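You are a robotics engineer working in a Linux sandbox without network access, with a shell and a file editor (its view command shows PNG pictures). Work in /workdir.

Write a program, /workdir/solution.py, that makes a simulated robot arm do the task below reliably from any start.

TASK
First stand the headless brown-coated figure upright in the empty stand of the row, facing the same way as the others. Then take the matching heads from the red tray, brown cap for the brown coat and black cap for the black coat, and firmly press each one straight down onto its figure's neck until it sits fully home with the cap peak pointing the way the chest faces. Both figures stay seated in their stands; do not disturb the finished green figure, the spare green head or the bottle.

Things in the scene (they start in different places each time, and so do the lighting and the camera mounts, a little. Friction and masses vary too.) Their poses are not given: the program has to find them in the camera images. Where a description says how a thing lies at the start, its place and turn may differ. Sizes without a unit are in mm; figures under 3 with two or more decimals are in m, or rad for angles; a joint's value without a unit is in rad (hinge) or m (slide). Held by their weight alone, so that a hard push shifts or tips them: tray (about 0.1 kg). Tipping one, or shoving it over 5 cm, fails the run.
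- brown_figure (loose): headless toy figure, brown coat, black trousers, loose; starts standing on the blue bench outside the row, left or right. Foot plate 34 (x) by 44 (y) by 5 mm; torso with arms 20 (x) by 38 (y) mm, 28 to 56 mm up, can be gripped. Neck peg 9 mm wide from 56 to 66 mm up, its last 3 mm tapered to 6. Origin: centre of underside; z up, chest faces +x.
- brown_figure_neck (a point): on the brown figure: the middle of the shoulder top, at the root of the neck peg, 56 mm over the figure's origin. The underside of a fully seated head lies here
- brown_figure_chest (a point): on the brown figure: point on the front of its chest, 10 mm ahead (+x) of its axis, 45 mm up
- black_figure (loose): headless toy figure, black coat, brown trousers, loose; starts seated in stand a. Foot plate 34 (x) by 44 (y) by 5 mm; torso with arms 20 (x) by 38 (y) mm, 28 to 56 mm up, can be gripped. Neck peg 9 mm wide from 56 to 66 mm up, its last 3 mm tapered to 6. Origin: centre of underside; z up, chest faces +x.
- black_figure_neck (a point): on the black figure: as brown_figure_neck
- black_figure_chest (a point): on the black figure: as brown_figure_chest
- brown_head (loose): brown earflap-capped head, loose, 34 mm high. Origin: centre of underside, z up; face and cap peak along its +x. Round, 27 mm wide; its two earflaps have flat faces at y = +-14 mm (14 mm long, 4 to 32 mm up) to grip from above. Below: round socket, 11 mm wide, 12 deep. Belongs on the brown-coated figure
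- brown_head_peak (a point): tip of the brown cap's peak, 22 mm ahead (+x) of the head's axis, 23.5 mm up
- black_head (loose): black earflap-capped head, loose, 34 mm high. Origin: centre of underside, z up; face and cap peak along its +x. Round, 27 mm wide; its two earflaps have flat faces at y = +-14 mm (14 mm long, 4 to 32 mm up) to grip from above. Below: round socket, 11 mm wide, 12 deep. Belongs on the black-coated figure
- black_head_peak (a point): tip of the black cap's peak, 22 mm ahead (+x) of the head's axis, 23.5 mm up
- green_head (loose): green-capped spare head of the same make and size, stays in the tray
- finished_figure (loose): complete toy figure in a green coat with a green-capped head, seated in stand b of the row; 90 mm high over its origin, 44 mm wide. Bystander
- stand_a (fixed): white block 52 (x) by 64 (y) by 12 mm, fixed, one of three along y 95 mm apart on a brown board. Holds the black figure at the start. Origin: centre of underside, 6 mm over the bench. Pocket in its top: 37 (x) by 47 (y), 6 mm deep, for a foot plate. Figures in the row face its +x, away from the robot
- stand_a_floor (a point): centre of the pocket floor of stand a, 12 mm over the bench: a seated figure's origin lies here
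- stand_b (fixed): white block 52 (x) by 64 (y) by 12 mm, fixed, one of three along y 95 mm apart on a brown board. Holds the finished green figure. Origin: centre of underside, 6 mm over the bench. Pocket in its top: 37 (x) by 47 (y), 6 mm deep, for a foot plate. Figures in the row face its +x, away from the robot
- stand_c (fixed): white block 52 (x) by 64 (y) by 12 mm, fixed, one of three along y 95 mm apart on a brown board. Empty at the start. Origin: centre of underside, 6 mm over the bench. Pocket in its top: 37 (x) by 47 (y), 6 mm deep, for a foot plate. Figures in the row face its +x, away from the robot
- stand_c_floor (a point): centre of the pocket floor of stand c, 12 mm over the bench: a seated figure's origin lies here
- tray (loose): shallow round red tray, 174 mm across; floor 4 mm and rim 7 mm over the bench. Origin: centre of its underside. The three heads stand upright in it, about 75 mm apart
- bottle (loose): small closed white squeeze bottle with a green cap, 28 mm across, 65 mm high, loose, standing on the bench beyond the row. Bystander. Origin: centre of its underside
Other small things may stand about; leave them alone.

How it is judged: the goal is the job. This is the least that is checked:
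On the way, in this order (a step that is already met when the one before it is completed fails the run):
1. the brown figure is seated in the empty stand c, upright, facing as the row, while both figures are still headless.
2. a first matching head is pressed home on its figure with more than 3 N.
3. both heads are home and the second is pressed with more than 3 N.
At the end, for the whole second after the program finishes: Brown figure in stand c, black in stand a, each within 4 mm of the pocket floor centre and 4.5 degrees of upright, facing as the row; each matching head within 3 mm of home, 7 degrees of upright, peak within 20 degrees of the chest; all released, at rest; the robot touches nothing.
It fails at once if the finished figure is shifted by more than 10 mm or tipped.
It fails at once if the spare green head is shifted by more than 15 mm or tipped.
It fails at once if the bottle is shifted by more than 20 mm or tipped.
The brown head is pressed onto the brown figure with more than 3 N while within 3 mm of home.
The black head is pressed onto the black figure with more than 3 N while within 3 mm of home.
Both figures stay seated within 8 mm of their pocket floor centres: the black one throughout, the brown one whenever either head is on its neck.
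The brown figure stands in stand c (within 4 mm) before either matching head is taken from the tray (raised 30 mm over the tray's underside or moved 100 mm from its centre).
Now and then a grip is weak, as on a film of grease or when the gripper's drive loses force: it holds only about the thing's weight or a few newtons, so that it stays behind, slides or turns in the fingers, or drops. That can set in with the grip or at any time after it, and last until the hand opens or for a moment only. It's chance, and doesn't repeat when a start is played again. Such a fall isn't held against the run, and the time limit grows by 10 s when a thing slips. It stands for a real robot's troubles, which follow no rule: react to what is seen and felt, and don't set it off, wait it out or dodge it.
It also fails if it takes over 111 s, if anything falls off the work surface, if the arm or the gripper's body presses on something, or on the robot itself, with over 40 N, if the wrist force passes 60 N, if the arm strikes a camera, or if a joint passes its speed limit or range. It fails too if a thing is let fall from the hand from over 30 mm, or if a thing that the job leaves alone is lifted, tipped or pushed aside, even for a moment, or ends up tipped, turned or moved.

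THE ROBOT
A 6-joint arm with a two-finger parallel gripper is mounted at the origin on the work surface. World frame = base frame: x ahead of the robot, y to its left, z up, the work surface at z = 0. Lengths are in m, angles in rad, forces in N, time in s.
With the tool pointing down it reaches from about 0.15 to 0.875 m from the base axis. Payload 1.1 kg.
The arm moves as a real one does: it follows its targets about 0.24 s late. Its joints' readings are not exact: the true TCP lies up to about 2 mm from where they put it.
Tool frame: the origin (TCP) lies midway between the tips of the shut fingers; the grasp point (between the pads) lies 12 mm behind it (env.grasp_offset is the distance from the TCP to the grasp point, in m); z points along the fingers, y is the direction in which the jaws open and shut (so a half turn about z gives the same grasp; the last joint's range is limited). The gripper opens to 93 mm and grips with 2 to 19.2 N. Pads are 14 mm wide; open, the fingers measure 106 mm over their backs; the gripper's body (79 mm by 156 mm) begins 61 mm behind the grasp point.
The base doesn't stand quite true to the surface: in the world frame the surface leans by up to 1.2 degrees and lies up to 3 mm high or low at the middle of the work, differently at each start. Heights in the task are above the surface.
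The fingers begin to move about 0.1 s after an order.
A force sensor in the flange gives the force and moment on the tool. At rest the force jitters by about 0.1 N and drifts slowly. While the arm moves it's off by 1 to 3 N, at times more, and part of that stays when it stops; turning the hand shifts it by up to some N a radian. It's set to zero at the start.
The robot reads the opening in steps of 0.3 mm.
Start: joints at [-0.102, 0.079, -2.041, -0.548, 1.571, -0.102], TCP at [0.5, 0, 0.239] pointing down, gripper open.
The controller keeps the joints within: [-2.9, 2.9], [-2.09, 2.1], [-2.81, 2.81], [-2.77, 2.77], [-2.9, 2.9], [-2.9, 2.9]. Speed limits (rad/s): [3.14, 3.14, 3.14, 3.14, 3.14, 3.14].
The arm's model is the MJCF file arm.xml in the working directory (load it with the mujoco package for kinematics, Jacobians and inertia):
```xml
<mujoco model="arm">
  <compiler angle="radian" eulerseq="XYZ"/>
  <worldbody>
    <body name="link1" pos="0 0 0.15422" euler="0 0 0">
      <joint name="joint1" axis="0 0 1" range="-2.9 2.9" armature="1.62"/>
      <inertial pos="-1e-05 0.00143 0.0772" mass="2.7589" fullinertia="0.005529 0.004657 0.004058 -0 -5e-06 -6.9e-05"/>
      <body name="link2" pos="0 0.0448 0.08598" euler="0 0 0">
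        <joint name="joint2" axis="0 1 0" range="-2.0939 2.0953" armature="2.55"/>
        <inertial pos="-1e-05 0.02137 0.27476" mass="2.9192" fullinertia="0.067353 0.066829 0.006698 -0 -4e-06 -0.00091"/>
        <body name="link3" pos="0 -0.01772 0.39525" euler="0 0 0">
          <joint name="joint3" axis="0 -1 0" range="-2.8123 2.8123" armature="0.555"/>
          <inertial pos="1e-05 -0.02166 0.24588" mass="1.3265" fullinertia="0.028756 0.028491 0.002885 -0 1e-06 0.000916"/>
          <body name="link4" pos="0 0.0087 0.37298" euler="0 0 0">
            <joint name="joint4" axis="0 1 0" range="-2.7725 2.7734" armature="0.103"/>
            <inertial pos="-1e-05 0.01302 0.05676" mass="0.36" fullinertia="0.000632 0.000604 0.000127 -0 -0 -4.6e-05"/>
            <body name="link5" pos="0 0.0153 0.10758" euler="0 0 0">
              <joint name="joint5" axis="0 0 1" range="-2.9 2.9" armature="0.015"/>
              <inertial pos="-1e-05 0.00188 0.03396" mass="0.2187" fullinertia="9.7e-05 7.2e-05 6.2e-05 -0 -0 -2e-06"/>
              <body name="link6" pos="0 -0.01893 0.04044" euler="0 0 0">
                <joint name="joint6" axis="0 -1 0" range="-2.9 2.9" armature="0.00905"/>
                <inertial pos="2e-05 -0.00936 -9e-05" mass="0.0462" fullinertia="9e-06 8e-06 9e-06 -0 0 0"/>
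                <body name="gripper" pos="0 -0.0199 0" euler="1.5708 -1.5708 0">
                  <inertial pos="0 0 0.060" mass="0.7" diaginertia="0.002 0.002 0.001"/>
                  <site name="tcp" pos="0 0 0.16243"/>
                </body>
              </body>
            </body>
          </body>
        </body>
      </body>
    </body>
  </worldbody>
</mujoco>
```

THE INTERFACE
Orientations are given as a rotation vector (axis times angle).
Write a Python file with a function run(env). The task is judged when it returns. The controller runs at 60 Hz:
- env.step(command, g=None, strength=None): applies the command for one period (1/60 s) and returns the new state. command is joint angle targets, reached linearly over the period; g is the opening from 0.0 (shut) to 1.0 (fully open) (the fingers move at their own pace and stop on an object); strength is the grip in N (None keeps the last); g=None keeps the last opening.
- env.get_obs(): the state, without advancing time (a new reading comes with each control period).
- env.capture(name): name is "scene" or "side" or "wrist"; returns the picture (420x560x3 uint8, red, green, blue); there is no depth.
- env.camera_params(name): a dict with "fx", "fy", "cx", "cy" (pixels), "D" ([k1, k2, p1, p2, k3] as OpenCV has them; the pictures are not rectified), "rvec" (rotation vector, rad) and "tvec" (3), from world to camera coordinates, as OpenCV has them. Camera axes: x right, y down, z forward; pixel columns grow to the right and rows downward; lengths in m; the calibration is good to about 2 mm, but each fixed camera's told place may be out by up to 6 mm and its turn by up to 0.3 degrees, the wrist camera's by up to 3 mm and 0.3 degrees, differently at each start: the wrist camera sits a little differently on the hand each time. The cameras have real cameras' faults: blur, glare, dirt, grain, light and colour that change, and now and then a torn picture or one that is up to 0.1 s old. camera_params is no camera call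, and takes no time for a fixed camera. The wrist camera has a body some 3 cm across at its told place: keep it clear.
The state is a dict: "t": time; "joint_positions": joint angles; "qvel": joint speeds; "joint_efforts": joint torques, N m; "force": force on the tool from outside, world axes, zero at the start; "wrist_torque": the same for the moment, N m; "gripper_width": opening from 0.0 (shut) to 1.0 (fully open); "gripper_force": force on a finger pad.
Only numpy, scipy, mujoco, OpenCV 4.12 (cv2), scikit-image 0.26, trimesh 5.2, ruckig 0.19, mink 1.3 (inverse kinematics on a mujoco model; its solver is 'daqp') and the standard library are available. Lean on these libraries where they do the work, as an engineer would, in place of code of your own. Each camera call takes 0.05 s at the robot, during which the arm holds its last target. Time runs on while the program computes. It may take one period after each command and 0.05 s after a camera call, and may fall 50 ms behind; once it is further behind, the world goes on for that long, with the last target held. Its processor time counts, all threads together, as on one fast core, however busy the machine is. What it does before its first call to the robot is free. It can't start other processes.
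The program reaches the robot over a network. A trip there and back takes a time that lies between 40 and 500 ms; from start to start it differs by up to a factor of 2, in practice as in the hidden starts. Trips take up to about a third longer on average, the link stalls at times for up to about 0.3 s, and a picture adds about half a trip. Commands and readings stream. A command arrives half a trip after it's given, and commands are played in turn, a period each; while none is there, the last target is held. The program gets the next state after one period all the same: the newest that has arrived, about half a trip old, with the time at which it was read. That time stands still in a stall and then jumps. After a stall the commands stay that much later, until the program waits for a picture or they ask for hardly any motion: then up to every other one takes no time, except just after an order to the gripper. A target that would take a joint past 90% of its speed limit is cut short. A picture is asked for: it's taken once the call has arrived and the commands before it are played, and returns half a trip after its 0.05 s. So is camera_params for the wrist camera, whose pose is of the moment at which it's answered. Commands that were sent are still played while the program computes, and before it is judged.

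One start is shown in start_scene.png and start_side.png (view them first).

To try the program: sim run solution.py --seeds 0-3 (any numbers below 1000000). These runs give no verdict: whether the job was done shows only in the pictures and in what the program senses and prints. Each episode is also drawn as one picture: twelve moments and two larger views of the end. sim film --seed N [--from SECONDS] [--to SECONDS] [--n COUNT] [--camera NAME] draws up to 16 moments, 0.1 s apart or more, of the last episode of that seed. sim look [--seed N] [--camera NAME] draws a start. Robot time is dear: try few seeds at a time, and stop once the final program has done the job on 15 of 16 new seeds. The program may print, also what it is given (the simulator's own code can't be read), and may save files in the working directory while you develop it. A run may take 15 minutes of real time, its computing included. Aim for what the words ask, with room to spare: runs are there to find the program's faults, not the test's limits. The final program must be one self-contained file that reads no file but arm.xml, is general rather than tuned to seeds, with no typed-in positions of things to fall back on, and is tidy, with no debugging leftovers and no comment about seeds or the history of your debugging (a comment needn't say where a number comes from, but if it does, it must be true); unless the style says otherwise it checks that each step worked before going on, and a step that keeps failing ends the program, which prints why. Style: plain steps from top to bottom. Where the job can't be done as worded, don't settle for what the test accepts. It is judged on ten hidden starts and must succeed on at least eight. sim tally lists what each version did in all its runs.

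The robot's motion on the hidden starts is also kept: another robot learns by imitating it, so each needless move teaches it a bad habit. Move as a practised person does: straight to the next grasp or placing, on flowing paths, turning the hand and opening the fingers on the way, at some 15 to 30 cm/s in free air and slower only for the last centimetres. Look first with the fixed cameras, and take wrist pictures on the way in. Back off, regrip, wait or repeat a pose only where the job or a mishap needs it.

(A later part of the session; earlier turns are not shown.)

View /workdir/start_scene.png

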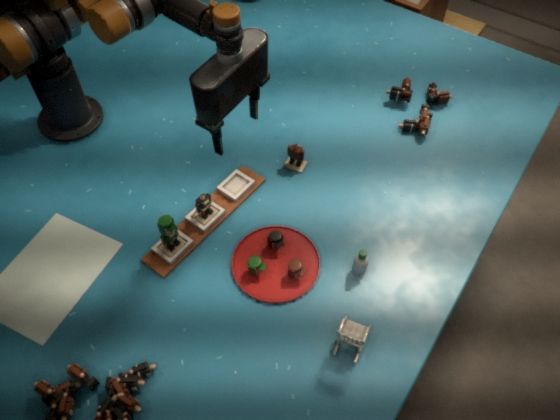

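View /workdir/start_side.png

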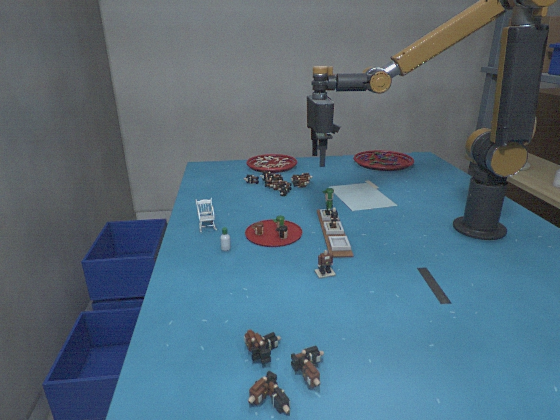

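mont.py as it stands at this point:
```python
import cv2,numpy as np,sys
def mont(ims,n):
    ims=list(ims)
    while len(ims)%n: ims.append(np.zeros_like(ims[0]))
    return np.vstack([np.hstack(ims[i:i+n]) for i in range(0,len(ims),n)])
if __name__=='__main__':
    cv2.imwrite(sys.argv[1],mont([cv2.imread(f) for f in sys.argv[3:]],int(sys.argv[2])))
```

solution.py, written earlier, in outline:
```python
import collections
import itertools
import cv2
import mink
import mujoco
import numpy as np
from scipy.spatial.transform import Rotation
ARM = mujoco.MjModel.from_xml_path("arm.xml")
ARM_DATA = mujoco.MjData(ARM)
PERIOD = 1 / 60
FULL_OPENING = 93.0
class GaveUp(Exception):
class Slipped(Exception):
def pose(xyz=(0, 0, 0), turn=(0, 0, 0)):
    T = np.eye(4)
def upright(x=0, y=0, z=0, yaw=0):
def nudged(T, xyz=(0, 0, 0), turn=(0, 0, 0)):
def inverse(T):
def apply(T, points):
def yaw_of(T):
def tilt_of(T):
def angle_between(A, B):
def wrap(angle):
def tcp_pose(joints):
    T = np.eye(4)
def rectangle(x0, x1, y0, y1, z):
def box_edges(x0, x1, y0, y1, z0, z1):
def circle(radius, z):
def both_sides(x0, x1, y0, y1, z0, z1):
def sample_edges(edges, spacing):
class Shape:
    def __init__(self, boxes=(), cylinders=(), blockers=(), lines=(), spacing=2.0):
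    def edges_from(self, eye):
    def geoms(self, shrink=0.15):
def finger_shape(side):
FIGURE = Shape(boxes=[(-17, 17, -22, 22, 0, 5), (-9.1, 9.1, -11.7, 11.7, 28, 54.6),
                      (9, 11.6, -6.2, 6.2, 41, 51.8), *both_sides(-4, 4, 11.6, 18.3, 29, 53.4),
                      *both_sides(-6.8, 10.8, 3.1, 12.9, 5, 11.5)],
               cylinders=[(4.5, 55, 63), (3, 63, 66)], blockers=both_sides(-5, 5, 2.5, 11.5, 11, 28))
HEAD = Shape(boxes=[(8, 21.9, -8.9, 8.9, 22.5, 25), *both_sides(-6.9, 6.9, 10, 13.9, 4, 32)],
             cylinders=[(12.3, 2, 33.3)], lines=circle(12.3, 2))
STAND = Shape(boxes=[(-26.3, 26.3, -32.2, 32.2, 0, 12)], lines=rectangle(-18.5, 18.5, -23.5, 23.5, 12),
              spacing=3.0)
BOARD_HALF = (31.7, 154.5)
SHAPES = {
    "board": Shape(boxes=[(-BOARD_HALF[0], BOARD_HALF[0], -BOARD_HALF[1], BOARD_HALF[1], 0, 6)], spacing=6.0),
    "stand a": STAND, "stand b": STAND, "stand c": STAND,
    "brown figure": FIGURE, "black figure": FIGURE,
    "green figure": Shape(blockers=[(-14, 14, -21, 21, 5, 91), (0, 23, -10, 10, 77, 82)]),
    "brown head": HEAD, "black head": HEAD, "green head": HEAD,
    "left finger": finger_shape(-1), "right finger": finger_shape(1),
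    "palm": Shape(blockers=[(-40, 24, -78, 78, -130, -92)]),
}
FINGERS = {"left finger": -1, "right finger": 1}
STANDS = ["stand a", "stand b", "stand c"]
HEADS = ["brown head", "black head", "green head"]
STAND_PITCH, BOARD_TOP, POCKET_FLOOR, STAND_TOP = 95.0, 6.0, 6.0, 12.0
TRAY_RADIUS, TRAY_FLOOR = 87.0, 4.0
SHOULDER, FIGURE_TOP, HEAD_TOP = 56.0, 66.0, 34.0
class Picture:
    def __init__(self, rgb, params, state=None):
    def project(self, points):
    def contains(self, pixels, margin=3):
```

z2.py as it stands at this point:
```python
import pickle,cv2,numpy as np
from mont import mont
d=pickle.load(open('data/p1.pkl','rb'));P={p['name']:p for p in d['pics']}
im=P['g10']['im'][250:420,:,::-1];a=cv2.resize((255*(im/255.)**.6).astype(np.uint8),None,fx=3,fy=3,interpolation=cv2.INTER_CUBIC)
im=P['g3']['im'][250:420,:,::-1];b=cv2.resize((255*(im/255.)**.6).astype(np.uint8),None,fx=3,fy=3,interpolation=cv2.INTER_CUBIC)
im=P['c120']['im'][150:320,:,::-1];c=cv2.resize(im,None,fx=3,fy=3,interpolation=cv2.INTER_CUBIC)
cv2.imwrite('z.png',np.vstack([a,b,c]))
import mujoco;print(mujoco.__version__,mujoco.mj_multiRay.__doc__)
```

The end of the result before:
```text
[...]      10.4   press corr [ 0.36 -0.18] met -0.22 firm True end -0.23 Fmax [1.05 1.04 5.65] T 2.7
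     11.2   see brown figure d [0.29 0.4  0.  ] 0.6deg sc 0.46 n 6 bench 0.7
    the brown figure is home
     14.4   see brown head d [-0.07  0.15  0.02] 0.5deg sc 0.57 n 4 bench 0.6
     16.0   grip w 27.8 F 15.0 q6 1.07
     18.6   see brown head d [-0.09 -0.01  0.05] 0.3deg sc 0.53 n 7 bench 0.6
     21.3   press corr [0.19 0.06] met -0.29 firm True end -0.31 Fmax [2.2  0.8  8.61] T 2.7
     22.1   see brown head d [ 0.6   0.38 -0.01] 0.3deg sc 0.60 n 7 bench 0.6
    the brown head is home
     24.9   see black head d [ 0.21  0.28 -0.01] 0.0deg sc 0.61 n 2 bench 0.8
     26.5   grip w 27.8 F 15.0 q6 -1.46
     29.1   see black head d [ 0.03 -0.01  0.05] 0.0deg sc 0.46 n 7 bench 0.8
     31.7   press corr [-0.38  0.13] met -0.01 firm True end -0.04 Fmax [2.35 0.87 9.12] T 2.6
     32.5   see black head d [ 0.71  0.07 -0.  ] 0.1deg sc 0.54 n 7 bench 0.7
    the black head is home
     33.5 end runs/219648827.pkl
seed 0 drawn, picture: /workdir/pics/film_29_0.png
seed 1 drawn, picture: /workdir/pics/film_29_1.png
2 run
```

View /workdir/pics/film_29_1.png

```bash
cd /workdir; cat > rv.py <<'E'
import sys,pickle,cv2,numpy as np,importlib
from solution import *
from mont import mont
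np.set_printoptions(precision=2,suppress=True,linewidth=190)
WP=pickle.load(open('data/p1.pkl','rb'))['pics'][1]['P']
def overlay(w,pic,s=2):
    im=cv2.resize(np.clip(pic.rgb[:,:,::-1],0,255).astype(np.uint8),None,fx=s,fy=s,interpolation=cv2.INTER_CUBIC);w.stage(pic)
    for n in w.base:
        if pic.state is None and n in w.in_hand: continue
        if n in('palm','green figure'):continue
        _,u,_,_=w.edges(pic,n,w.seen(pic,n))
        for a in u: cv2.circle(im,tuple(((a+.5)*s-.5).round().astype(int)),0 if s<4 else 1,(0,255,255) if 'brown' in n or n=='stand c' else (255,0,255) if 'black' in n else (0,255,0),-1)
    return im
def restore(p,k='post'):
    w=World(p['mount'],p['middle']);w.x,w.P,w.base,w.in_hand=[a.copy() for a in p[k]];return w,Picture(p['im'],WP,p['o'])
if __name__=='__main__':
    d=pickle.load(open('runs/%s.pkl'%sys.argv[1],'rb'));ims=[];full=len(sys.argv)>2
    for p in d['pics']:
        if 'post' in p and not full:
            w,pic=restore(p);im=overlay(w,pic,3)[170*3:350*3,190*3:370*3]
        elif full: im=p['im'][:,:,::-1].copy()
        elif p['cam']=='wrist': im=cv2.resize(p['im'][170:350,190:370,::-1],None,fx=3,fy=3)
        else: continue
        im=im.copy();cv2.putText(im,'%.1f'%p['o']['t'],(5,20),0,.7,(0,0,255),2);ims.append(im)
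    cv2.imwrite('z.png',mont(ims if full else ims[1:],3))
E
python rv.py 219648530
```

View /workdir/z.png

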